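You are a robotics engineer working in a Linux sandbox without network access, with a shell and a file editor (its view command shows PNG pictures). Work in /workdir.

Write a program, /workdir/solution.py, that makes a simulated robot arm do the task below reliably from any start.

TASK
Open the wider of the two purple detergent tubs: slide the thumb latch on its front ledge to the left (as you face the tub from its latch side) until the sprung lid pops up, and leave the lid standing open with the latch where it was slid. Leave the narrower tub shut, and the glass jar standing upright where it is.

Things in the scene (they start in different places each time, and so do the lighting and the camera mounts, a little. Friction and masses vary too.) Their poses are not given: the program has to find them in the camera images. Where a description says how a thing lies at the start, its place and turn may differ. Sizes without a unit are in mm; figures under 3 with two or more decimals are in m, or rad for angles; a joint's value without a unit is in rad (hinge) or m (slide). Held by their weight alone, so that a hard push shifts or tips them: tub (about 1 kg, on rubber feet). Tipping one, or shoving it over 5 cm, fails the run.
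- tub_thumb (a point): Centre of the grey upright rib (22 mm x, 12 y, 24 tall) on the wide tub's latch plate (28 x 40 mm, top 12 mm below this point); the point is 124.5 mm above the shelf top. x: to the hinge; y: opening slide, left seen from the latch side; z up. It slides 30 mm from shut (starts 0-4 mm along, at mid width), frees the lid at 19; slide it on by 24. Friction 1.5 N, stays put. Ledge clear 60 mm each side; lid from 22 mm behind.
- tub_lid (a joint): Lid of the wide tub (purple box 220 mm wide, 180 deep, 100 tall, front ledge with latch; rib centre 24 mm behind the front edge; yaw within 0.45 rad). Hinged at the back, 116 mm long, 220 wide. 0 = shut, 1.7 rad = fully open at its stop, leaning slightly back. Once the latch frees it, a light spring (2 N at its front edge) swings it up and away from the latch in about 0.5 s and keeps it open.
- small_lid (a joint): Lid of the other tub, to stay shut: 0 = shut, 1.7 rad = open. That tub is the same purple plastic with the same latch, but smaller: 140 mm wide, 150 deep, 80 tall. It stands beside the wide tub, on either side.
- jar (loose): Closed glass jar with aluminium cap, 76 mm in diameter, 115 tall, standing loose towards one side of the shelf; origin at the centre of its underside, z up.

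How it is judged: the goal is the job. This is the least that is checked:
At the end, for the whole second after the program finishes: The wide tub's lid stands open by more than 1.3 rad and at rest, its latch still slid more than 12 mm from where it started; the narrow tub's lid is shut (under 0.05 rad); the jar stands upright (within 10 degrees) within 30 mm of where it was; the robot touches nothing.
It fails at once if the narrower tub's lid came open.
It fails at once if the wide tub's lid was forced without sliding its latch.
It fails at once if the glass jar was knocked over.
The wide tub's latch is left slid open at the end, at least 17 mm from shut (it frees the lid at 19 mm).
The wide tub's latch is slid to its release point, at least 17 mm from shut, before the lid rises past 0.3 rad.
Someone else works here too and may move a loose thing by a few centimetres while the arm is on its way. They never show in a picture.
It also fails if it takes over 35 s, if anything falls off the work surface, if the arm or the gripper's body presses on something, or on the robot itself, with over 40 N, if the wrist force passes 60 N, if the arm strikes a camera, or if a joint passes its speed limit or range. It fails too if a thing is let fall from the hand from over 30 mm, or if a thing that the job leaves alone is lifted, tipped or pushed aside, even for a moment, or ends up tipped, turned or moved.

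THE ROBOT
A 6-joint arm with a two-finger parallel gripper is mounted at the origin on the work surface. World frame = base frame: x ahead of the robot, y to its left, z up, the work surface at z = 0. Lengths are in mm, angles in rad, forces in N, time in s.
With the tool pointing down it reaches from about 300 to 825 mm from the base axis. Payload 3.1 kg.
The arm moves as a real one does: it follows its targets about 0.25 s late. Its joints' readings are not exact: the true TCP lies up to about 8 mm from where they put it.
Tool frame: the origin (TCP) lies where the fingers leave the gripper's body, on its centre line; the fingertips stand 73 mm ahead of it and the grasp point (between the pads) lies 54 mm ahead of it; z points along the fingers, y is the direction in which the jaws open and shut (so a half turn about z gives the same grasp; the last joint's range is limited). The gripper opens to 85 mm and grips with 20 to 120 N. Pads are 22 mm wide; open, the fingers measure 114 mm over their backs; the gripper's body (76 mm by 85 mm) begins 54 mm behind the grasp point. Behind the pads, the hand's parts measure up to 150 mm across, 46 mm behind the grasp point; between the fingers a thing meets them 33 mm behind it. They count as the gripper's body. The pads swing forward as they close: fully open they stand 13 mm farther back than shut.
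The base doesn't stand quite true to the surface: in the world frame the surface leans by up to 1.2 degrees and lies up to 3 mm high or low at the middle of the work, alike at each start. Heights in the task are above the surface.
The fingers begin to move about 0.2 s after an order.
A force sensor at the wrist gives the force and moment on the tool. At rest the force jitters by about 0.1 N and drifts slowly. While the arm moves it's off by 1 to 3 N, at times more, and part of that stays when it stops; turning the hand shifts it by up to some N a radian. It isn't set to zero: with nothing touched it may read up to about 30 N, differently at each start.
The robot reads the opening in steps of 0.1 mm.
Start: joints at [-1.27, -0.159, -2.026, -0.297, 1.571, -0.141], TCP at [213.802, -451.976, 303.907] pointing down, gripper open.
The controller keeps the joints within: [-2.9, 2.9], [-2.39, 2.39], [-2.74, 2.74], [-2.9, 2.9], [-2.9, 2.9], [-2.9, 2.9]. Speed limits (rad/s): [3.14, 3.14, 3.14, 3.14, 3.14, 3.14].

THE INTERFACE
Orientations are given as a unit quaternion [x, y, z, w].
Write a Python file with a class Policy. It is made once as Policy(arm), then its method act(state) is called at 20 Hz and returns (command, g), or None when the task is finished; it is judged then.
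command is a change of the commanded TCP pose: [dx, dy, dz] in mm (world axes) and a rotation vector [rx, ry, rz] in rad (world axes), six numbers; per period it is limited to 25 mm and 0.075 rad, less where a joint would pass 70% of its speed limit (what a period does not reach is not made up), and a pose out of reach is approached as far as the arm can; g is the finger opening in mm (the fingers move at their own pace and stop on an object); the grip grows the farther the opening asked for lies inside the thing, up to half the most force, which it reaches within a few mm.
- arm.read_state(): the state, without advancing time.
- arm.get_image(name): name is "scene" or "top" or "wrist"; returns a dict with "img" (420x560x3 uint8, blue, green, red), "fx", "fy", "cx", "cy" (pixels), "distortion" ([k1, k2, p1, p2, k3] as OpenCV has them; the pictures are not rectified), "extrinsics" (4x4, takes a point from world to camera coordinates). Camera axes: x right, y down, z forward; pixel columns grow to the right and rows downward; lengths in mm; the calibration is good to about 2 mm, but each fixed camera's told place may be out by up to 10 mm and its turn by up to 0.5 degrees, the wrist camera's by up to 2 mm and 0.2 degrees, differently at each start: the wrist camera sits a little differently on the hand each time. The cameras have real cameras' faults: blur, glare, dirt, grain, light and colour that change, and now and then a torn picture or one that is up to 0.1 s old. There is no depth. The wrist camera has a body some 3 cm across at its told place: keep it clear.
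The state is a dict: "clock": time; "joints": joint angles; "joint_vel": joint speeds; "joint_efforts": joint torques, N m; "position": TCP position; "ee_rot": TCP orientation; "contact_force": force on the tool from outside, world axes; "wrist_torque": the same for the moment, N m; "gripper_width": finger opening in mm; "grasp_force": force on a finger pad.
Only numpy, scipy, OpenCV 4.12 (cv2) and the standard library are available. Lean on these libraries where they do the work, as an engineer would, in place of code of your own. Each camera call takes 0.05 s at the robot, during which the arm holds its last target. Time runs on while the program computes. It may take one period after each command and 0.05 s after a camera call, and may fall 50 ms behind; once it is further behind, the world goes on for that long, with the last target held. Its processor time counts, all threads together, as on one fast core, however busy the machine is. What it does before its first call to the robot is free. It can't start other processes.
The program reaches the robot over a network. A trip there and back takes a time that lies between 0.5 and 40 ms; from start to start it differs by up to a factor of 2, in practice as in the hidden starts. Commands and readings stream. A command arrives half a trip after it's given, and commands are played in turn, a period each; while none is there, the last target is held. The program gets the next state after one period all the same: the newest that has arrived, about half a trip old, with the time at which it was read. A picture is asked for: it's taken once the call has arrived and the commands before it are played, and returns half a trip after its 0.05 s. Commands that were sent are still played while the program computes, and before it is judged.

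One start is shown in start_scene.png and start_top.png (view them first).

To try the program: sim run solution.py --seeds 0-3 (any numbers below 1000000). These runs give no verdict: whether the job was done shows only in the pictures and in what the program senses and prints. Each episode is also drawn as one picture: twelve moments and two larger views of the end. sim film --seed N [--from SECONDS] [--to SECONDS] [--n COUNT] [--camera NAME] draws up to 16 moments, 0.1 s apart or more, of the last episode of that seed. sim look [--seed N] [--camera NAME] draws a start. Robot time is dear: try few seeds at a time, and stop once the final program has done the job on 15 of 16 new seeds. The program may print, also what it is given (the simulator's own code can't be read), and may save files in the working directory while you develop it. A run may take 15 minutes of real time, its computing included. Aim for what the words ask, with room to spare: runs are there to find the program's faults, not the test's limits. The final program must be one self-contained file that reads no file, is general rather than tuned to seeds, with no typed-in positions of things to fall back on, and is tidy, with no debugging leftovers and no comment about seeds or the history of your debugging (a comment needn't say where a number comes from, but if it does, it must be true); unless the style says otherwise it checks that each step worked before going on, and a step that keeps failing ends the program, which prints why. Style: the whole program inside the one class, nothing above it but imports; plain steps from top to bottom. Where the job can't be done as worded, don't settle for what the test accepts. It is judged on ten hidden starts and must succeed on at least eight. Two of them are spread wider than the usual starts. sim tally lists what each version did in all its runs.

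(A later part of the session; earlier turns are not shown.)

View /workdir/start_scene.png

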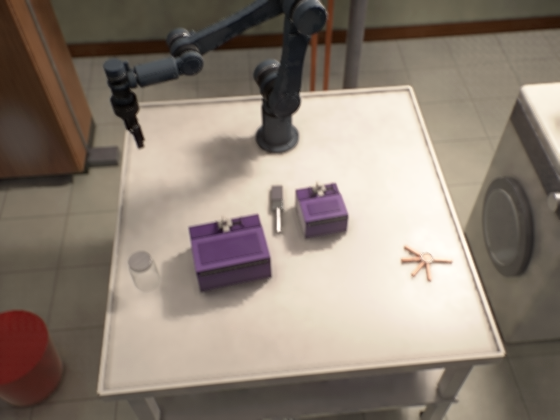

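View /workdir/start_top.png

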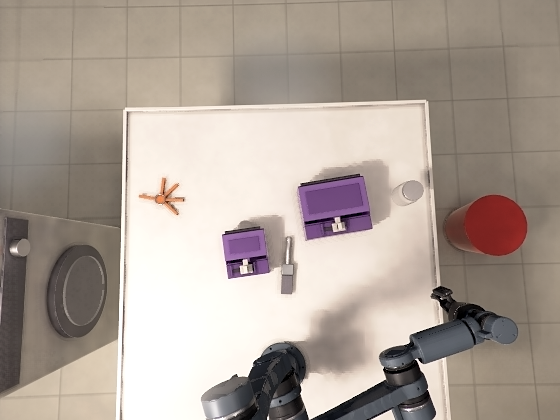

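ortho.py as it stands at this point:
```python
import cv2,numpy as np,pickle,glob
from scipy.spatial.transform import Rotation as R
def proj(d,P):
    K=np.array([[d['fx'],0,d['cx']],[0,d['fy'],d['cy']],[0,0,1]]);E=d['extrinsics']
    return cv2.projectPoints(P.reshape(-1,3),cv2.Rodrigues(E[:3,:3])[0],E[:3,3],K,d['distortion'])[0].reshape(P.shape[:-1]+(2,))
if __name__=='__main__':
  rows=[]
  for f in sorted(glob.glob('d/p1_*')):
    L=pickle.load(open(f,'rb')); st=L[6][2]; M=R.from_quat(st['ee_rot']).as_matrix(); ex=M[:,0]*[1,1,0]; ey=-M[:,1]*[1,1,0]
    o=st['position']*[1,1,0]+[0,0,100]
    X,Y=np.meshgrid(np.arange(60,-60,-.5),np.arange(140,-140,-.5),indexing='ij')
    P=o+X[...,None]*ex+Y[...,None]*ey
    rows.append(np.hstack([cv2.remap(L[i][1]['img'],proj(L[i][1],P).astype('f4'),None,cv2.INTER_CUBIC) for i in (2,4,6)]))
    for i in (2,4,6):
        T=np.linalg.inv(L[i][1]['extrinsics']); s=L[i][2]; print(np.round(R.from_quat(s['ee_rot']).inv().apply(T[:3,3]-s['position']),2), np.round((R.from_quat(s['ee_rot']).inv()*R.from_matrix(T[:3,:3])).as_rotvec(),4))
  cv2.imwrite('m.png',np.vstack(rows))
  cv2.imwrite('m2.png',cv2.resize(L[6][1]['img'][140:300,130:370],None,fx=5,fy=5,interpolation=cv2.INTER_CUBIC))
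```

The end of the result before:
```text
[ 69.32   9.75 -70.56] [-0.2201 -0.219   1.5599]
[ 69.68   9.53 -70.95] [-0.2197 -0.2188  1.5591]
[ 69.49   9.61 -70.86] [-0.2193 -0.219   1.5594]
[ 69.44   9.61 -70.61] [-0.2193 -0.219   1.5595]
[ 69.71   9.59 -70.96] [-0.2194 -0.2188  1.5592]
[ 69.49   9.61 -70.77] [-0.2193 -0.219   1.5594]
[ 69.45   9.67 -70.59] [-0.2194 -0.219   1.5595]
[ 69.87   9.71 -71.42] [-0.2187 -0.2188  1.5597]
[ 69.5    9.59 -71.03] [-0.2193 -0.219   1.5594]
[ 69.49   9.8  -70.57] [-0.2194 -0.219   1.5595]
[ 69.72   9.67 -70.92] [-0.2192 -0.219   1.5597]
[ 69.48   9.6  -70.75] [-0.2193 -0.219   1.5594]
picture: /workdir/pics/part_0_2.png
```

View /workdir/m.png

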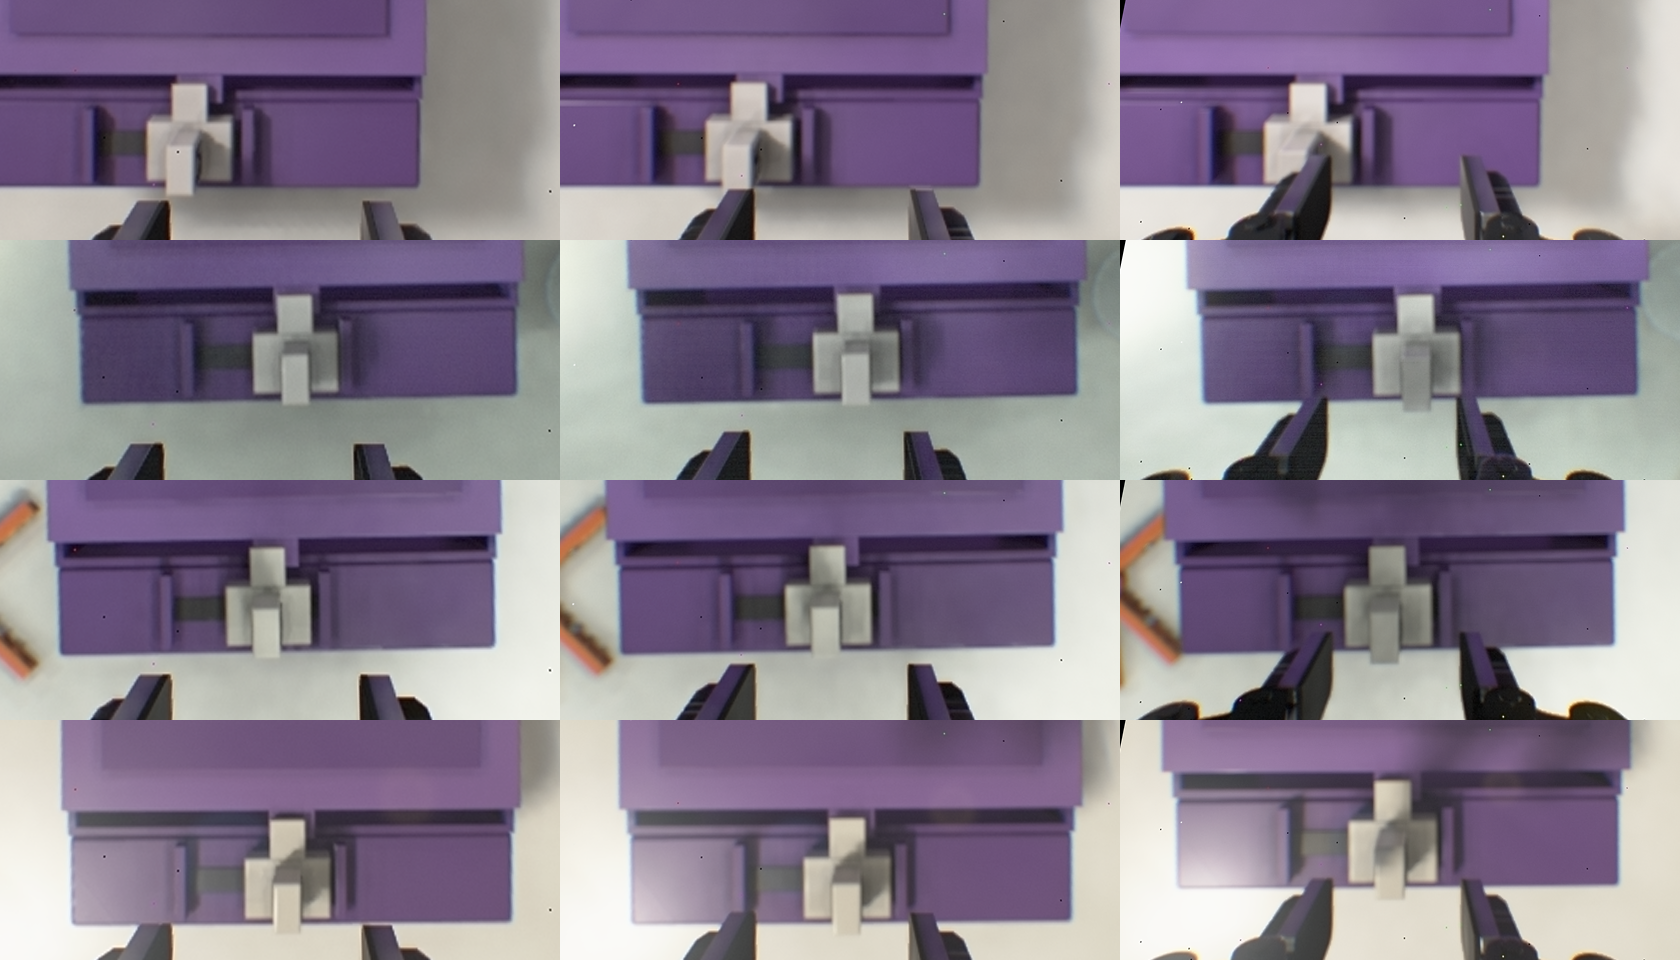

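```bash
cd /workdir; cat > geo.py <<'E'
from ortho import *
from scipy.ndimage import gaussian_filter1d as gf
np.set_printoptions(precision=2,suppress=True,linewidth=160)
def purple(img):
    f=np.log(cv2.medianBlur(img,3).astype('f4')+12); b,g,r=cv2.split(f)
    return np.minimum(b-g,3*(r-g))
rows=[]
for f in sorted(glob.glob('d/p1_*')):
    L=pickle.load(open(f,'rb')); st=L[6][2]; M=R.from_quat(st['ee_rot']).as_matrix(); ex=M[:,0]*[1,1,0]; ey=-M[:,1]*[1,1,0]
    o=st['position']*[1,1,0]+[0,0,100]
    xs=np.arange(60,-60,-.25); ys=np.arange(180,-180,-.25)
    X,Y=np.meshgrid(xs,ys,indexing='ij')
    P=o+X[...,None]*ex+Y[...,None]*ey
    print(f)
    for i in range(2,8):
        im=cv2.remap(L[i][1]['img'],proj(L[i][1],P).astype('f4'),None,cv2.INTER_LINEAR,borderMode=cv2.BORDER_REPLICATE).astype('f4')
        g=im[...,1]
        def e(x0,x1):
            p=gf(g[(xs>x0)&(xs<x1)].mean(0),3,order=1); p[:20]=0;p[-20:]=0
            a=ys[np.argmin(np.where(ys>90,p,0))]; b=ys[np.argmax(np.where(ys<-60,p,0))]; return np.array([a,b,a-b])
        print(np.linalg.inv(L[i][1]['extrinsics'])[2,3].round(1),e(-15,-5),e(45,55))
    rows.append(np.hstack([np.clip(purple(L[i][1]['img'])*300+60,0,255) for i in (0,2,6)]))
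cv2.imwrite('m.png',np.vstack(rows))
E
python3 geo.py
```

View /workdir/m.png

```text
d/p1_475_-292.pkl
402.9 [148.5  -69.75 218.25] [154.75 -73.25 228.  ]
402.9 [148.5  -69.75 218.25] [154.75 -73.25 228.  ]
344.2 [148. -70. 218.] [155.75 -73.75 229.5 ]
344.0 [148. -70. 218.] [155.75 -73.75 229.5 ]
303.6 [147.75 -70.   217.75] [137.75 -74.5  212.25]
303.4 [147.75 -70.   217.75] [137.5 -74.5 212. ]
d/p1_531_-250.pkl
403.0 [  99.75 -118.25  218.  ] [ 105.75 -122.25  228.  ]
403.0 [  99.75 -118.25  218.  ] [ 105.75 -122.25  228.  ]
344.3 [  99.25 -118.25  217.5 ] [ 106.5  -123.25  229.75]
343.8 [  99.25 -118.25  217.5 ] [ 106.5  -123.25  229.75]
303.6 [  98.75 -118.5   217.25] [ 107.  -124.5  231.5]
303.4 [  99.  -118.5  217.5] [ 107.  -124.5  231.5]
d/p1_551_227.pkl
402.9 [ 110.75 -107.25  218.  ] [ 116.75 -110.25  227.  ]
402.9 [ 110.75 -107.25  218.  ] [ 116.75 -110.25  227.  ]
344.8 [ 110.25 -107.    217.25] [ 117.75 -111.    228.75]
344.4 [ 110.25 -107.    217.25] [ 117.75 -111.    228.75]
303.8 [ 110. -107.  217.] [ 118.5 -112.   230.5]
303.3 [ 110. -107.  217.] [ 118.5 -112.   230.5]
d/p1_671_61.pkl
402.9 [ 104.75 -115.5   220.25] [ 109.5 -120.   229.5]
402.9 [ 104.75 -115.5   220.25] [ 109.5 -120.   229.5]
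344.2 [ 104.75 -115.5   220.25] [ 110.75 -121.    231.75]
343.8 [ 104.75 -115.5   220.25] [ 110.75 -121.    231.75]
303.5 [ 111.75 -109.    220.75] [ 119.25 -115.    234.25]
303.4 [ 111.75 -109.    220.75] [ 119.25 -115.    234.25]
[ WARN:0@4.437] global loadsave.cpp:1063 imwrite_ Unsupported depth image for selected encoder is fallbacked to CV_8U.
```

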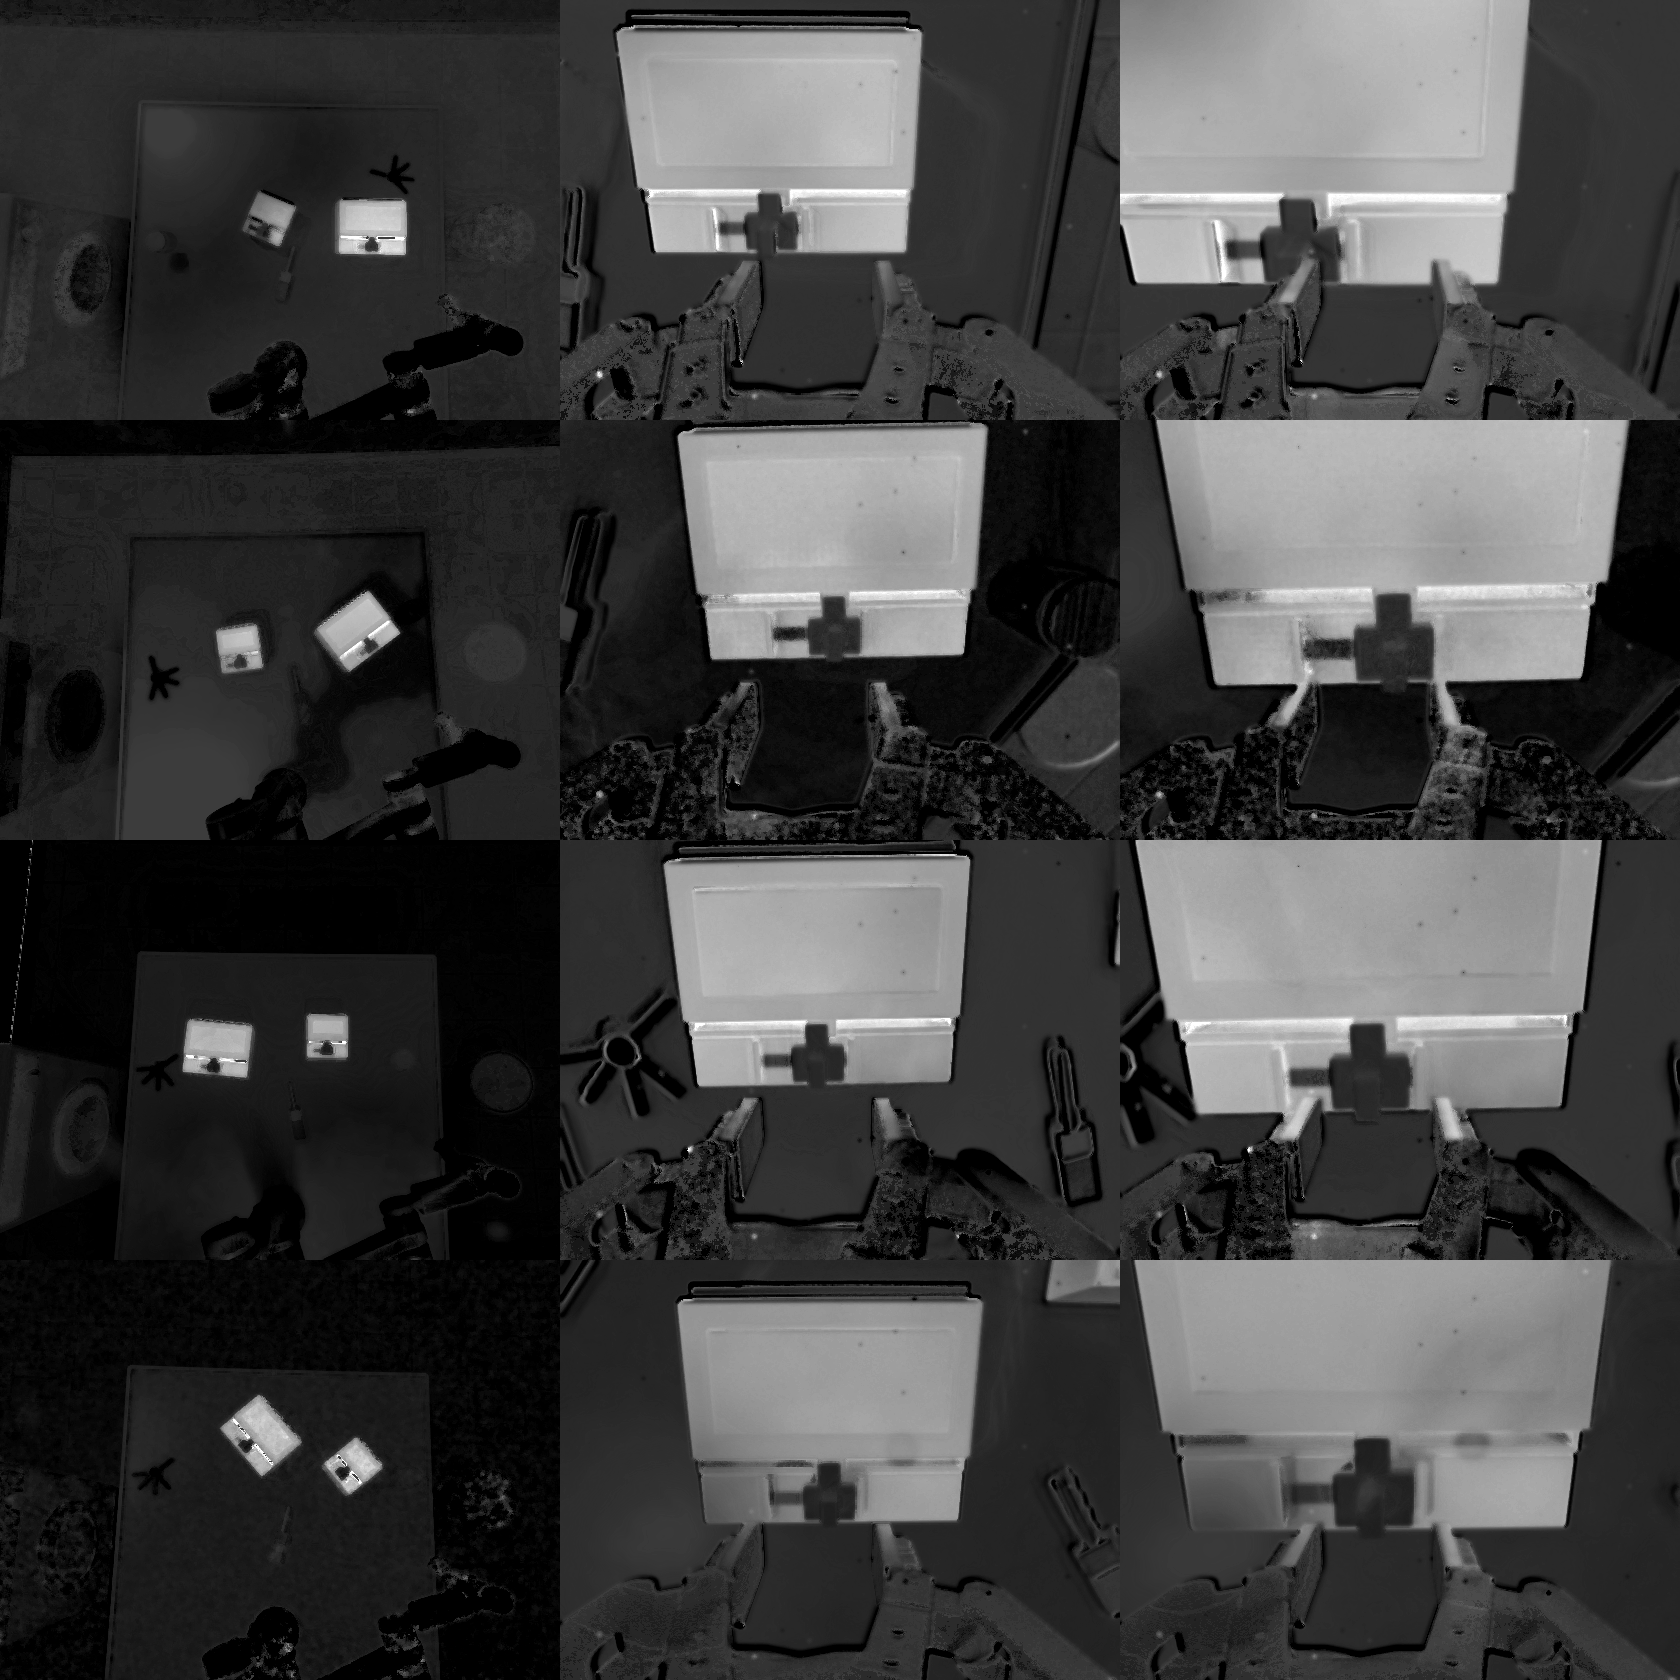

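```bash
cd /workdir; cat > solution.py <<'E'
import cv2
import numpy as np
from scipy.ndimage import gaussian_filter1d
from scipy.optimize import least_squares
from scipy.spatial.transform import Rotation


class Policy:
    """Opens the wide tub: straddles the latch rib and pushes it left with one pad.

    A tub pose is [x, y, z, yaw] of the tub frame. Its origin is on the shelf, at mid
    width under the rib; x points to the hinge, y along the opening slide. Lengths in mm.
    """

    class Failure(Exception):
        """A step that keeps failing; the message says why."""

    # The wide tub, in its own frame.
    HALF_WIDTH = 110.0
    FRONT_X, BACK_X = -24.0, 156.0
    LEDGE_Z = 100.0
    PLATE_Z, PLATE_HALF_WIDTH = 112.5, 20.0
    TONGUE_Z, TONGUE_HALF_WIDTH = 118.0, 8.0
    RIB_HALF_WIDTH = 6.0
    SLIDE = 24.0

    # The hand.
    OPENING = 36.0
    TIP_LENGTH = 71.0       # TCP to fingertips at that opening
    HAND_X = -2.0           # keeps the pads a little farther from the lid
    LOOK_Z, HOVER_Z, PUSH_Z = 260.0, 150.0, 120.0   # fingertips above the shelf
    FORCE_LIMIT = 7.0       # N
    PERIOD = 0.05

    def __init__(self, arm):
        self.arm = arm
        self.state = None
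        self.tub = None
        self.latch = 0.0
        self.steps = self.run()

    def act(self, state):
        self.state = state
        command = next(self.steps, None)
        return None if command is None else (command, self.OPENING)

    # ---------------------------------------------------------------- the job

    def run(self):
        try:
            yield from self.find_tub()
            yield from self.straddle_rib()
            yield from self.slide_latch()
            yield from self.withdraw()
            yield from self.check_result()
        except self.Failure as failure:
            print("Stopped:", failure)
            yield from self.rise()

    def find_tub(self):
        """Finds the wide tub roughly, from the top camera."""
        for _ in range(5):
            view = self.take_view("top")
            shelf = np.array([500.0, 0.0, 0.0, 0.0])
            pose, score = self.match_tub(view, shelf, reach=(350, 500), depth=210, pixel=5.0,
                                         turns=np.arange(-1.8, 1.81, 0.06))
            if score > 0.6:
                self.tub = pose
                return
            yield from self.wait(0.2)
        raise self.Failure("the top camera does not show the wide tub")

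    def straddle_rib(self):
        """Lowers the fingers round the rib, starting over if the tub is moved meanwhile."""
        for _ in range(3):
            yield from self.move_over(0.0, self.LOOK_Z, speed=350)
            if not (yield from self.observe()):
                continue
            if not (yield from self.hover()):
                continue
            if not (yield from self.move_over(self.latch, self.PUSH_Z, speed=25, guarded=True)):
                continue
            if (yield from self.observe()) and self.is_aligned(6.0):
                return
            yield from self.shift([0, 0, self.HOVER_Z - self.PUSH_Z], speed=60)
        raise self.Failure("could not get the fingers round the latch rib")

    def hover(self):
        """Centres the fingers just above the rib. Returns whether that worked."""
        for _ in range(4):
            yield from self.move_over(self.latch, self.HOVER_Z, speed=120)
            if not (yield from self.observe()):
                return False
            if self.is_aligned(3.0):
                return True
        return False

    def slide_latch(self):
        """Pushes the rib left until the camera shows it slid far enough."""
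        start = self.latch
        gap = self.state["gripper_width"] / 2 - self.RIB_HALF_WIDTH
        push = start + self.SLIDE - 1.0 + gap - self.hand_in_tub()[1]
        for _ in range(4):
            yield from self.shift(push * self.axes(self.tub)[:, 1], speed=20, guarded=True)
            if not (yield from self.observe()):
                raise self.Failure("lost sight of the latch while sliding it")
            slid = self.latch - start
            if slid > self.SLIDE - 1.0:
                print(f"Latch slid by {slid:.1f} mm.")
                return
            push = self.SLIDE - slid
        raise self.Failure(f"the latch slid only {slid:.1f} mm")

    def withdraw(self):
        """Takes the pad off the rib, then lifts the hand clear."""
        yield from self.move_over(self.latch + 4.0, self.PUSH_Z, speed=30)
        yield from self.rise()

    def check_result(self):
        yield from self.wait(0.1)

    # ----------------------------------------------------------------- motion

    def move_over(self, y, tip_height, speed, guarded=False):
        """Moves the fingertips to a place over the latch track, jaws along the slide."""
        goal = self.to_world(self.tub, [self.HAND_X, y, tip_height + self.TIP_LENGTH])
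        return (yield from self.move(goal, self.turn_to(self.tub[3]), speed, guarded))

    def shift(self, offset, speed, guarded=False):
        return (yield from self.move(self.state["position"] + offset, np.zeros(3), speed, guarded))

    def rise(self):
        if self.tub is not None:
            yield from self.shift([0, 0, max(self.LOOK_Z - self.hand_in_tub()[2], 0)], speed=120)

    def move(self, goal, turn, speed, guarded=False):
        """Moves smoothly, on an arc round the base, and waits for the arm to settle.

        A guarded move that meets resistance backs off and returns False.
        """
        start, rest_force = self.state["position"], self.state["contact_force"]
        duration = max(np.linalg.norm(goal - start) / speed, np.linalg.norm(turn) / 0.8, 0.3)
        count = int(np.ceil(duration / self.PERIOD))
        share = np.clip(np.arange(count + 11) / count, 0, 1)
        share = share ** 2 * (3 - 2 * share)
        ends = np.array([[np.hypot(x, y), np.arctan2(y, x), z] for x, y, z in (start, goal)])
        radius, bearing, height = (ends[0] + np.outer(share, ends[1] - ends[0])).T
        path = np.c_[radius * np.cos(bearing), radius * np.sin(bearing), height]
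        for i in range(1, len(path)):
            yield np.r_[path[i] - path[i - 1], turn * (share[i] - share[i - 1])]
            force = np.linalg.norm(self.state["contact_force"] - rest_force)
            if guarded and force > self.FORCE_LIMIT:
                print(f"Met {force:.1f} N, backing off.")
                yield np.r_[path[max(i - 10, 0)] - path[i], 0, 0, 0]
                yield from self.wait(0.5)
                return False
        return True

    def wait(self, seconds):
        for _ in range(round(seconds / self.PERIOD)):
            yield np.zeros(6)

    def turn_to(self, yaw):
        """Rotation vector that points the tool down with its x axis at this yaw."""
        now = Rotation.from_quat(self.state["ee_rot"])
        return (Rotation.from_euler("xz", [np.pi, yaw]) * now.inv()).as_rotvec()

    def hand_in_tub(self):
        """The point between the fingertips, in the tub frame."""
        tip = self.state["position"] + Rotation.from_quat(self.state["ee_rot"]).apply([0, 0, self.TIP_LENGTH])
        return (tip - self.tub[:3]) @ self.axes(self.tub)

    def is_aligned(self, tolerance):
        offset = self.hand_in_tub()[:2] - [self.HAND_X, self.latch]
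        return np.linalg.norm(offset) < tolerance and np.linalg.norm(self.turn_to(self.tub[3])) < 0.08

    # ----------------------------------------------------------------- vision

    def observe(self):
        """Updates tub pose and latch place once two wrist pictures in a row agree on them."""
        previous = None
        for _ in range(6):
            seen = self.measure(self.take_view("wrist"))
            yield np.zeros(6)
            if seen is not None and previous is not None and np.abs(seen - previous).max() < 1.0:
                mean = (seen + previous) / 2
                self.tub, self.latch = mean[:4], mean[4]
                return True
            previous = seen
        return False

    def measure(self, view):
        """[x, y, z, yaw, latch y] from one wrist picture, or None if the tub does not fit it."""
        pose, _ = self.match_tub(view, self.tub, reach=(60, 70), depth=70, pixel=2.5,
                                 turns=np.arange(-0.24, 0.25, 0.08))
        for search in (12.0, 6.0, 3.0):
            pose, fits = self.fit_ledge(view, pose, search)
        latch = self.find_latch(view, pose)
        if not fits or abs(pose[2]) > 25 or latch is None:
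            return None
        return np.r_[pose, latch]

    def match_tub(self, view, guess, reach, depth, pixel, turns):
        """Best pose and score for the tub seen from above, within reach (x, y) of a guess."""
        def grid(spare_x, spare_y):
            x = np.arange(self.FRONT_X - 25 - spare_x, self.FRONT_X + depth + spare_x, pixel)
            y = np.arange(-self.HALF_WIDTH - 25 - spare_y, self.HALF_WIDTH + 25 + spare_y, pixel)
            return np.meshgrid(x + pixel / 2, y + pixel / 2, indexing="ij")

        x, y = grid(0, 0)
        body = (x > self.FRONT_X) & (x < self.BACK_X) & (abs(y) < self.HALF_WIDTH)
        latch = (abs(x) < 16) & (abs(y) < self.PLATE_HALF_WIDTH)
        template = (body & ~latch).astype(np.float32)
        x, y = grid(*reach)
        points = np.stack([x, y, np.full_like(x, self.LEDGE_Z)], axis=-1)
        best, best_score = guess, -np.inf
        for turn in turns:
            pose = guess + [0, 0, 0, turn]
            plan = np.clip(np.nan_to_num(self.sample(view, pose, points)), 0, 0.35)
            scores = cv2.matchTemplate(plan, template, cv2.TM_CCOEFF) / (0.35 * template.size * template.var())
            _, score, _, (column, row) = cv2.minMaxLoc(scores)
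            if score > best_score:
                origin = self.to_world(pose, [row * pixel - reach[0], column * pixel - reach[1], 0])
                best, best_score = np.r_[origin, pose[3]], score
        return best, best_score

    def fit_ledge(self, view, pose, search):
        """Refines a pose on the ledge's outline, whose known width also gives the height.

        Returns the pose and whether the outline really is there.
        """
        along_front = np.r_[-104:-30:3.0, 32:106:3.0]
        along_side = np.arange(self.FRONT_X + 4, 16, 2.0)
        outline = np.array([[self.FRONT_X, y, self.LEDGE_Z, -1, 0, 0] for y in along_front] +
                           [[x, side * self.HALF_WIDTH, self.LEDGE_Z, 0, side, 0]
                            for side in (1, -1) for x in along_side])
        points, normals = outline[:, :3], outline[:, 3:]

        # Look outwards across the outline for the steepest fall in purple.
        offsets = np.arange(-search - 2, search + 2, 0.25)
        profiles = self.sample(view, pose, points[:, None] + offsets[:, None] * normals[:, None])
        fall = np.nan_to_num(-gaussian_filter1d(profiles, 3, order=1, mode="nearest"))
        found = fall.max(axis=1) > 0.006
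        if found.sum() < 20:
            return pose, False
        edges = points + offsets[fall.argmax(axis=1), None] * normals
        points, normals = points[found], normals[found]
        camera = np.linalg.inv(view["extrinsics"])[:3, 3]
        rays = self.to_world(pose, edges[found]) - camera

        def misfit(p):
            hits = camera + rays * ((p[2] + self.LEDGE_Z - camera[2]) / rays[:, 2:])
            across = np.sum(((hits - p[:3]) @ self.axes(p) - points) * normals, axis=1)
            return np.r_[across, 0.3 * (p[2] - self.tub[2])]   # holds z if one side is out of view

        fit = least_squares(misfit, pose, loss="soft_l1", f_scale=0.4, x_scale=[1, 1, 1, 0.01], max_nfev=15)
        close = np.abs(fit.fun[:-1]) < 1.2
        on_front = normals[:, 0] != 0
        return fit.x, close[on_front].sum() >= 20 and close[~on_front].sum() >= 10

    def find_latch(self, view, pose):
        """The latch's y in the tub frame, from the side edges of its grey plate and tongue."""
        step = 0.25
        ys = np.arange(-40, 70, step)
        contrast = np.zeros(len(ys))
        for xs, z, half_width in ((np.arange(8, 12.5, 0.5), self.PLATE_Z, self.PLATE_HALF_WIDTH),
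                                  (np.arange(18, 28, 0.5), self.TONGUE_Z, self.TONGUE_HALF_WIDTH)):
            strip = np.stack(np.meshgrid(xs, ys, [z], indexing="ij"), axis=-1)[:, :, 0]
            profile = np.clip(np.nan_to_num(self.sample(view, pose, strip)), 0, 0.35).mean(axis=0)
            slope = gaussian_filter1d(profile, 1.0 / step, order=1)
            shift = round(half_width / step)
            contrast += np.roll(slope, -shift) - np.roll(slope, shift)
        contrast[(ys < -8) | (ys > 38)] = 0
        return ys[contrast.argmax()] if contrast.max() > 0.02 else None

    def take_view(self, name):
        """A picture with a map of how purple each pixel is: about 0 for grey, 0.5 for a tub."""
        view = dict(self.arm.get_image(name))
        blue, green, red = cv2.split(np.log(cv2.medianBlur(view["img"], 3).astype(np.float32) + 12))
        blue, red = blue - green, red - green
        # The brightest part of a picture is the white shelf: balance the colours on it.
        sparse = np.s_[::6, ::6]
        white = green[sparse] >= np.percentile(green[sparse][green[sparse] < np.log(255)], 85)
        view["purple"] = np.minimum(blue - np.median(blue[sparse][white]),
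                                    3 * (red - np.median(red[sparse][white])))
        return view

    def sample(self, view, pose, points):
        """The purple map at a 2-D array of points in the tub frame; NaN outside the picture."""
        world_to_camera = view["extrinsics"]
        seen = self.to_world(pose, points) @ world_to_camera[:3, :3].T + world_to_camera[:3, 3]
        x, y = seen[..., 0] / seen[..., 2], seen[..., 1] / seen[..., 2]
        k1, k2, p1, p2, k3 = view["distortion"]
        r2 = np.minimum(x * x + y * y, 1.2)
        radial = 1 + r2 * (k1 + r2 * (k2 + r2 * k3))
        u = view["cx"] + view["fx"] * (x * radial + 2 * p1 * x * y + p2 * (r2 + 2 * x * x))
        v = view["cy"] + view["fy"] * (y * radial + 2 * p2 * x * y + p1 * (r2 + 2 * y * y))
        return cv2.remap(view["purple"], u.astype(np.float32), v.astype(np.float32),
                         cv2.INTER_LINEAR, borderValue=np.nan)

    @staticmethod
    def axes(pose):
        cos, sin = np.cos(pose[3]), np.sin(pose[3])
        return np.array([[cos, -sin, 0], [sin, cos, 0], [0, 0, 1]])

    def to_world(self, pose, points):
        return pose[:3] + np.asarray(points) @ self.axes(pose).T
E
cat > off.py <<'E'
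import pickle,glob,time,numpy as np
from solution import Policy
np.set_printoptions(precision=2,suppress=True,linewidth=160)
class A:
    def get_image(s,n): return s.d
for f in sorted(glob.glob('d/p1_*')):
    L=pickle.load(open(f,'rb')); a=A(); p=Policy(a); a.d=L[0][1]
    m=p.match_tub
    def mm(*x,**k):
        r=m(*x,**k); print('   match',r); return r
    p.match_tub=mm
    t=time.time(); list(p.find_tub()); print(f,p.tub,time.time()-t)
    for i in range(2,8):
        a.d=L[i][1]; t=time.time(); r=p.measure(p.take_view('wrist')); print(r,round(time.time()-t,3))
        if r is not None: p.tub=r[:4]
E
python3 off.py
```

```text
   match (array([ 410., -290.,    0.,    0.]), 0.8216519951820374)
d/p1_475_-292.pkl [ 410. -290.    0.    0.] 0.1124880313873291
   match (array([ 397.5, -255. ,    0. ,    0. ]), 0.8666060566902161)
[ 395.72 -256.67   -4.12    0.01    2.25] 0.019
   match (array([ 395.72, -256.67,   -4.12,    0.01]), 0.875554621219635)
[ 395.68 -256.68   -4.21    0.01    2.5 ] 0.017
   match (array([ 395.68, -256.68,   -4.21,    0.01]), 0.8499293327331543)
[ 396.15 -256.75   -3.85    0.01    2.  ] 0.017
   match (array([ 396.15, -256.75,   -3.85,    0.01]), 0.848892092704773)
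[ 396.15 -256.77   -3.86    0.01    2.25] 0.017
   match (array([ 396.15, -256.77,   -3.86,    0.01]), 0.856651246547699)
[ 396.17 -256.9    -3.53    0.01    2.5 ] 0.016
   match (array([ 396.17, -256.9 ,   -3.53,    0.01]), 0.8569525480270386)
[ 396.17 -256.89   -3.49    0.01    2.5 ] 0.017
   match (array([ 474.36, -290.16,    0.  ,    0.6 ]), 0.8823529481887817)
d/p1_531_-250.pkl [ 474.36 -290.16    0.      0.6 ] 0.10271763801574707
   match (array([ 484.13, -295.59,    0.  ,    0.6 ]), 0.8736822605133057)
[ 482.93 -296.6    -5.71    0.62    2.25] 0.018
   match (array([ 482.93, -296.6 ,   -5.71,    0.62]), 0.8961427211761475)
[ 482.92 -296.62   -5.78    0.62    2.  ] 0.016
   match (array([ 482.92, -296.62,   -5.78,    0.62]), 0.8802291750907898)
[ 483.28 -296.46   -5.03    0.62    1.  ] 0.016
   match (array([ 483.28, -296.46,   -5.03,    0.62]), 0.8799352645874023)
[ 483.25 -296.46   -4.97    0.62    1.  ] 0.017
   match (array([ 483.25, -296.46,   -4.97,    0.62]), 0.8394500613212585)
[ 483.6  -296.55   -4.14    0.62    1.  ] 0.017
   match (array([ 483.6 , -296.55,   -4.14,    0.62]), 0.8398603200912476)
[ 483.56 -296.57   -4.02    0.62    1.  ] 0.017
   match (array([483.85, 231.39,   0.  ,  -0.06]), 0.8361846208572388)
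d/p1_551_227.pkl [483.85 231.39   0.    -0.06] 0.10730457305908203
   match (array([484.  , 233.88,   0.  ,  -0.06]), 0.8547748923301697)
[480.9  232.93  -5.21  -0.07   4.  ] 0.016
   match (array([480.9 , 232.93,  -5.21,  -0.07]), 0.8663679957389832)
[480.87 232.94  -5.32  -0.07   3.75] 0.015
   match (array([480.87, 232.94,  -5.32,  -0.07]), 0.8386499881744385)
[481.41 232.9   -5.2   -0.07   4.5 ] 0.015
   match (array([481.41, 232.9 ,  -5.2 ,  -0.07]), 0.8455637693405151)
[481.44 232.91  -5.15  -0.07   4.25] 0.016
   match (array([481.44, 232.91,  -5.15,  -0.07]), 0.8021559715270996)
[481.84 232.9   -4.38  -0.07   4.25] 0.016
   match (array([481.84, 232.9 ,  -4.38,  -0.07]), 0.8061823844909668)
[481.9  232.92  -4.41  -0.07   4.  ] 0.015
   match (array([626.59, 113.47,   0.  ,  -0.84]), 0.8274120688438416)
d/p1_671_61.pkl [626.59 113.47   0.    -0.84] 0.10197901725769043
   match (array([609.13, 117.96,   0.  ,  -0.84]), 0.6949647068977356)
[608.67 117.85  -1.66  -0.83   1.25] 0.015
   match (array([608.67, 117.85,  -1.66,  -0.83]), 0.6960238814353943)
[608.62 117.88  -1.73  -0.83   1.25] 0.013
   match (array([608.62, 117.88,  -1.73,  -0.83]), 0.672403872013092)
[609.19 117.59  -1.5   -0.83   0.25] 0.014
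   match (array([609.19, 117.59,  -1.5 ,  -0.83]), 0.6769841313362122)
[609.19 117.58  -1.46  -0.83   0.25] 0.014
   match (array([628.95, 104.46,  -1.46,  -0.91]), 0.6591417193412781)
[626.35 108.54  -0.66  -0.83   0.5 ] 0.015
   match (array([629.43, 104.6 ,  -0.66,  -0.91]), 0.6606813073158264)
[626.35 108.55  -0.64  -0.83   1.75] 0.015
```

```bash
cd /workdir; cat > wrap.txt <<'E'

import pickle
Base=Policy
class Policy(Base):
    def __init__(s,arm):
        np.set_printoptions(precision=2,suppress=True,linewidth=160)
        s.views=[]; s.trace=[]; super().__init__(arm)
    def act(s,st):
        s.trace.append(st); r=super().act(st)
        if r is None:
            name='/workdir/d/r_%d_%d.pkl'%tuple(s.views[1][3][:2]); print(name)
            pickle.dump((s.views,s.trace),open(name,'wb'))
        return r
    def take_view(s,n):
        v=super().take_view(n); s.views.append((n,{k:x for k,x in v.items() if k!='purple'},s.state,None if s.tub is None else s.tub.copy())); return v
    def observe(s):
        n=len(s.views); r=yield from super().observe()
        print('%.1f'%s.state['clock'],r,len(s.views)-n,s.tub,s.latch,'hand',s.hand_in_tub(),'F',s.state['contact_force']); return r
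E
cat wrap.txt > wrap1.txt; cat >> wrap1.txt <<'E'
    def check_result(s):
        yield from s.observe()
        s.take_view('top'); s.take_view('scene')
        goal=s.to_world(s.tub,[-20,0,390]); yield from s.move(goal,-0.4*s.axes(s.tub)[:,1],200)
        s.take_view('wrist')
E
cat solution.py wrap1.txt > dbg.py; sim run dbg.py --seeds 1-3
```

```text
seed 1: ran (14.62 s, 0.11 s of it while the program computed)
  peaks (forces smoothed over 0.04 s; joint_speed as a share of its limit): {'wrist_N': 4.35, 'joint_speed': 0.29}
  printed:
    3.1 True 2 [ 483.31 -296.43   -5.46    0.62] 1.875 hand [ -8.12   9.28 267.29] F [ 0.62 -3.35 -1.84]
    4.9 True 2 [ 483.59 -296.52   -3.63    0.62] 1.25 hand [ -1.98   2.13 148.34] F [ 0.84 -3.14 -1.88]
    6.8 True 2 [ 483.82 -296.59   -3.04    0.62] 1.0 hand [ -2.03   1.56 119.22] F [ 0.8  -3.09 -2.02]
    9.3 True 2 [ 484.11 -296.99   -2.65    0.63] 24.5 hand [ -2.33  36.25 119.04] F [ 1.84 -4.41 -1.55]
    Latch slid by 23.5 mm.
    12.1 True 2 [ 483.2  -296.75   -5.41    0.63] 24.875 hand [ -1.24  28.02 262.46] F [ 0.87 -3.43 -2.18]
    /workdir/d/r_474_-290.pkl
seed 2: ran (24.64 s, 0.1 s of it while the program computed)
  peaks (forces smoothed over 0.04 s; joint_speed as a share of its limit): {'wrist_N': 2.81, 'joint_speed': 0.29}; upsets: ['tub was moved 19 mm at 3.8 s']
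  printed:
    2.9 True 2 [608.94 117.76  -1.48  -0.83] 2.5 hand [ 22.05 -23.42 262.15] F [-0.09 -1.69 -6.59]
    4.7 True 2 [626.41 108.4   -0.61  -0.83] 2.25 hand [-20.91  -3.83 149.27] F [-0.04 -1.68 -6.28]
    5.8 True 3 [626.38 108.59  -0.46  -0.83] 0.5 hand [ -0.57   1.24 149.61] F [-0.35 -1.75 -6.56]
    8.3 False 6 [626.38 108.59  -0.46  -0.83] 0.5 hand [ -3.37   1.41 120.01] F [-0.16 -1.61 -6.55]
    10.4 True 2 [625.45 108.64  -1.6   -0.83] 1.625 hand [ -1.74   1.02 261.26] F [-0.27 -1.74 -6.71]
    12.1 True 2 [626.36 108.57  -0.45  -0.83] 1.75 hand [ -1.57   0.48 149.87] F [ 0.05 -1.76 -6.66]
    14.6 False 6 [626.36 108.57  -0.45  -0.83] 1.75 hand [ -2.58   2.02 119.69] F [ 0.01 -1.61 -6.65]
    16.7 True 2 [625.53 108.54  -1.61  -0.83] 1.625 hand [ -2.26   1.29 261.28] F [-0.38 -1.68 -6.65]
    18.4 True 2 [626.36 108.57  -0.46  -0.83] 0.5 hand [ -1.63   0.61 149.86] F [-0.07 -1.56 -6.51]
    20.9 False 6 [626.36 108.57  -0.46  -0.83] 0.5 hand [ -1.63   0.13 119.71] F [-0.17 -1.83 -6.61]
    Stopped: could not get the fingers round the latch rib
    /workdir/d/r_626_113.pkl
seed 3: ran (12.32 s, 0.09 s of it while the program computed)
  peaks (forces smoothed over 0.04 s; joint_speed as a share of its limit): {'wrist_N': 4.27, 'joint_speed': 0.19}; upsets: ['tub was moved 25 mm at 1.3 s']
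  printed:
    2.4 True 2 [ 395.82 -256.67   -4.01    0.01] 2.75 hand [ 10.21 -36.25 265.79] F [1.7  0.05 0.05]
    4.2 True 2 [ 396.11 -257.31   -3.97    0.01] 2.25 hand [ -2.03   3.58 150.17] F [2.04 0.01 0.17]
    6.2 True 2 [ 396.42 -257.4    -3.5     0.02] 2.25 hand [ -2.41   2.36 119.35] F [1.89 0.09 0.13]
    9.3 False 6 [ 396.42 -257.4    -3.5     0.02] 2.25 hand [ -2.39  37.35 119.28] F [ 1.95 -1.69 -0.16]
    Stopped: lost sight of the latch while sliding it
    /workdir/d/r_410_-290.pkl
seed 1 drawn, picture: /workdir/pics/film_8_1.png
seed 2 drawn, picture: /workdir/pics/film_8_2.png
seed 3 drawn, picture: /workdir/pics/film_8_3.png
3 run
```

```bash
cd /workdir; python3 -c "
import cv2,numpy as np,pickle,glob
from solution import Policy
class A:
    def get_image(s,n): return s.d
a=A();p=Policy(a)
V=lambda n:pickle.load(open('d/r_%s.pkl'%n,'rb'))[0]
a1,a2,a3=V('474_-290'),V('626_113'),V('410_-290')
def pm(v):
    a.d=v[1]; return cv2.cvtColor(np.clip(p.take_view('')['purple']*300+60,0,255).astype('u1'),8)
I=[a1[5][1]['img'],a1[7][1]['img'],pm(a1[7]),a1[9][1]['img'],a1[-1][1]['img'],a1[-3][1]['img'],a2[-1][1]['img'],pm(a2[-1]),a1[-2][1]['img'],a3[-1][1]['img'],pm(a3[-1]),pm(a1[-1])]
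cv2.imwrite('m.png',np.vstack([np.hstack(I[i:i+3]) for i in (0,3,6,9)]))"
```

View /workdir/m.png

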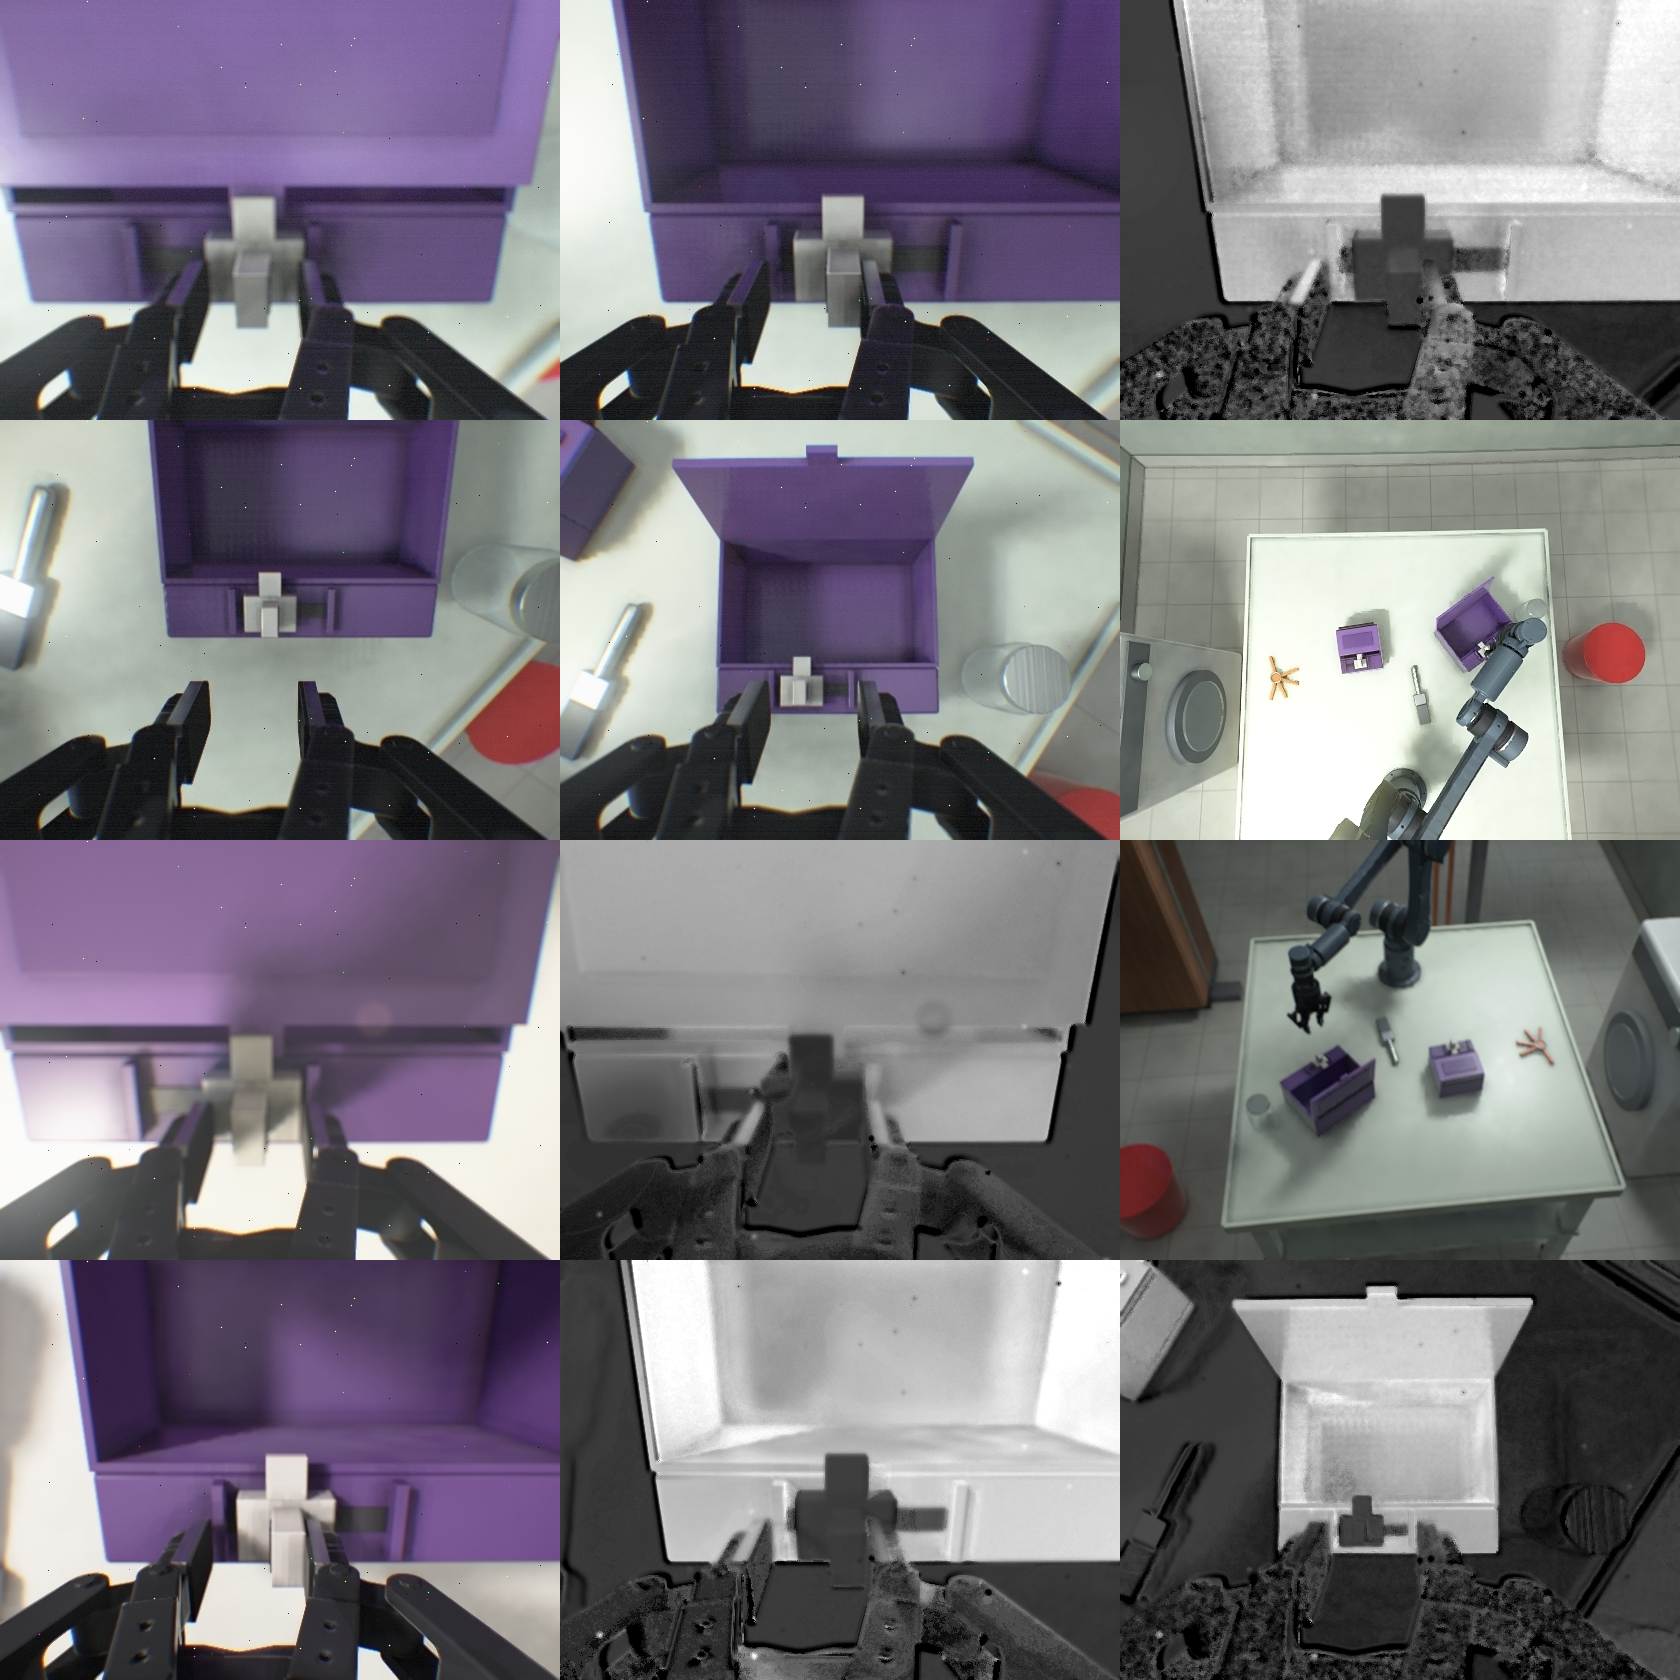

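```bash
cd /workdir; cat > off2.py <<'E'
import pickle,glob,sys,numpy as np
from solution import Policy
np.set_printoptions(precision=2,suppress=True,linewidth=160)
class A:
    def get_image(s,n): return s.d
for f in sorted(glob.glob('d/r_*')):
    V,_=pickle.load(open(f,'rb')); a=A(); p=Policy(a); print(f)
    for n,d,st,tub in V[1::2]:
        if n!='wrist': continue
        a.d=d; p.tub=tub; v=p.take_view(n)
        pose,sc=p.match_tub(v, tub, reach=(60, 70), depth=70, pixel=2.5,turns=np.arange(-0.24, 0.25, 0.08)); o=[pose-tub,round(sc,2)]
        for s in (12,6,3):
            pose,ok=p.fit_ledge(v,pose,s); o+=[pose-tub,ok]
        print(round(st['position'][2]),*o,p.find_latch(v,pose))
E
python3 off2.py
```

```text
d/r_410_-290.pkl
333 [-12.5  35.    0.    0. ] 0.88 [-14.16  33.32  -3.96   0.01] True [-14.22  33.31  -4.04   0.01] True [-14.2   33.32  -4.01   0.01] True 2.75
218 [0. 0. 0. 0.] 0.85 [ 0.27 -0.64  0.01  0.  ] True [ 0.32 -0.66  0.11  0.  ] True [ 0.27 -0.65 -0.    0.  ] True 2.25
187 [0. 0. 0. 0.] 0.86 [ 0.37 -0.09  0.43  0.  ] True [ 0.36 -0.12  0.49  0.  ] True [ 0.31 -0.11  0.46  0.  ] True 2.25
187 [-0.12  7.5   0.    0.  ] 0.78 [ 80.02 -70.58 140.    -0.  ] True [ 80.02 -70.58 140.    -0.  ] False [ 80.02 -70.58 140.    -0.  ] False None
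187 [-0.12  7.5   0.    0.  ] 0.78 [ 71.97 -63.33 125.67  -0.  ] True [ 84.18 -81.46 159.15  -0.07] False [ 84.18 -81.46 159.15  -0.07] False None
187 [-0.12  7.5   0.    0.  ] 0.78 [ 73.86 -64.93 128.9   -0.  ] True [ 81.89 -81.38 158.45  -0.09] False [ 81.89 -81.38 158.45  -0.09] False None
d/r_474_-290.pkl
333 [ 9.77 -5.43  0.    0.  ] 0.88 [ 8.94 -6.26 -5.53  0.02] True [ 8.95 -6.24 -5.43  0.02] True [ 8.96 -6.26 -5.48  0.02] True 1.75
216 [0. 0. 0. 0.] 0.81 [ 0.26 -0.09  1.87 -0.  ] True [ 0.28 -0.08  1.83 -0.  ] True [ 0.24 -0.09  1.82 -0.  ] True 1.25
187 [0. 0. 0. 0.] 0.8 [ 0.24 -0.05  0.6   0.  ] True [ 0.16 -0.1   0.58  0.  ] True [ 0.2  -0.08  0.59  0.  ] True 1.0
187 [-2.93  4.06  0.    0.  ] 0.76 [ 2.02 -0.61  2.6  -0.  ] True [ 0.52 -0.4   0.66  0.  ] True [ 0.27 -0.41  0.37  0.  ] True 24.5
327 [-1.46  2.03  0.    0.  ] 0.84 [-1.07  0.14 -2.72 -0.  ] True [-1.07  0.12 -2.77 -0.  ] True [-1.07  0.11 -2.79 -0.  ] True 24.75
384 [2.03 1.46 0.   0.  ] 0.69 [ 0.83  0.45 -0.96 -0.  ] True [ 0.91  0.53 -1.1  -0.01] True [ 0.93  0.52 -1.16 -0.  ] True 24.25
d/r_626_113.pkl
332 [-17.46   4.5    0.     0.  ] 0.69 [-17.62   4.3   -1.55   0.01] True [-17.63   4.29  -1.53   0.01] True [-17.63   4.27  -1.51   0.01] True 2.5
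220 [17.35 -7.84  0.    0.  ] 0.69 [17.43 -9.27  0.68  0.  ] True [17.44 -9.29  0.72  0.  ] True [17.45 -9.3   0.74  0.  ] True 2.25
220 [ 3.08 -3.94  0.   -0.08] 0.66 [-0.08  0.22  0.09  0.  ] True [0.  0.2 0.2 0. ] True [-0.03  0.21  0.17  0.  ] True 1.5
220 [ 3.08 -3.94  0.   -0.08] 0.67 [-0.09  0.21  0.04  0.  ] True [-0.02  0.16  0.23  0.  ] True [-0.02  0.18  0.16  0.  ] True 0.5
191 [ 12.83 -12.91   0.    -0.24] 0.65 [ 12.72 -16.35   2.63  -0.28] False [ 12.77 -17.15   2.8   -0.28] False [ 10.52 -17.05   0.29  -0.28] False 18.75
191 [ 12.83 -12.91   0.    -0.24] 0.66 [ 12.68 -17.03   2.14  -0.29] False [ 10.81 -17.98   0.57  -0.29] False [139.92 -26.7  151.86  -0.29] True None
191 [ 12.83 -12.91   0.    -0.24] 0.65 [ 12.64 -17.08   2.23  -0.29] False [ 10.96 -17.71   0.46  -0.29] False [139.4  -26.71 151.22  -0.29] True None
330 [0. 0. 0. 0.] 0.78 [-0.92  0.06 -1.18 -0.  ] True [-0.91  0.06 -1.18 -0.  ] True [-0.92  0.06 -1.18 -0.  ] True 1.5
221 [0. 0. 0. 0.] 0.66 [ 0.95 -0.12  1.19  0.  ] True [ 0.9  -0.07  1.16  0.  ] True [ 0.91 -0.08  1.16  0.  ] True 1.75
190 [ 12.83 -12.91   0.    -0.24] 0.65 [ 12.94 -16.49   2.81  -0.28] False [ 13.51 -17.28   3.63  -0.28] False [ 13.31 -17.22   3.36  -0.28] False None
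190 [ 12.83 -12.91   0.    -0.24] 0.65 [ 13.02 -16.59   2.84  -0.28] False [ 13.37 -17.23   3.47  -0.27] False [ 13.25 -16.9    3.62  -0.26] False None
190 [ 12.83 -12.91   0.    -0.24] 0.65 [ 12.99 -16.68   2.72  -0.28] False [ 13.52 -17.3    3.64  -0.28] False [ 13.24 -16.98   3.5   -0.27] False None
330 [0. 0. 0. 0.] 0.77 [-0.82 -0.01 -1.21 -0.  ] True [-0.81 -0.04 -1.23 -0.  ] True [-0.82 -0.03 -1.18 -0.  ] True 1.5
221 [0. 0. 0. 0.] 0.66 [0.88 0.01 1.19 0.  ] True [ 0.83 -0.    1.17  0.  ] True [0.83 0.01 1.14 0.  ] True 0.5
190 [ 12.83 -12.91   0.    -0.24] 0.66 [ 10.43 -16.64  -0.31  -0.29] False [ 10.73 -17.49   0.82  -0.28] False [ 10.85 -17.61   0.57  -0.27] False None
190 [ 12.83 -12.91   0.    -0.24] 0.66 [ 10.17 -16.23  -0.46  -0.28] False [ 10.8  -17.36   0.9   -0.27] False [ 10.71 -17.61   0.11  -0.27] False None
190 [ 12.83 -12.91   0.    -0.24] 0.65 [ 10.07 -16.86  -0.16  -0.29] False [145.06 -29.15 157.51  -0.29] True [145.06 -29.15 157.51  -0.29] False None
```

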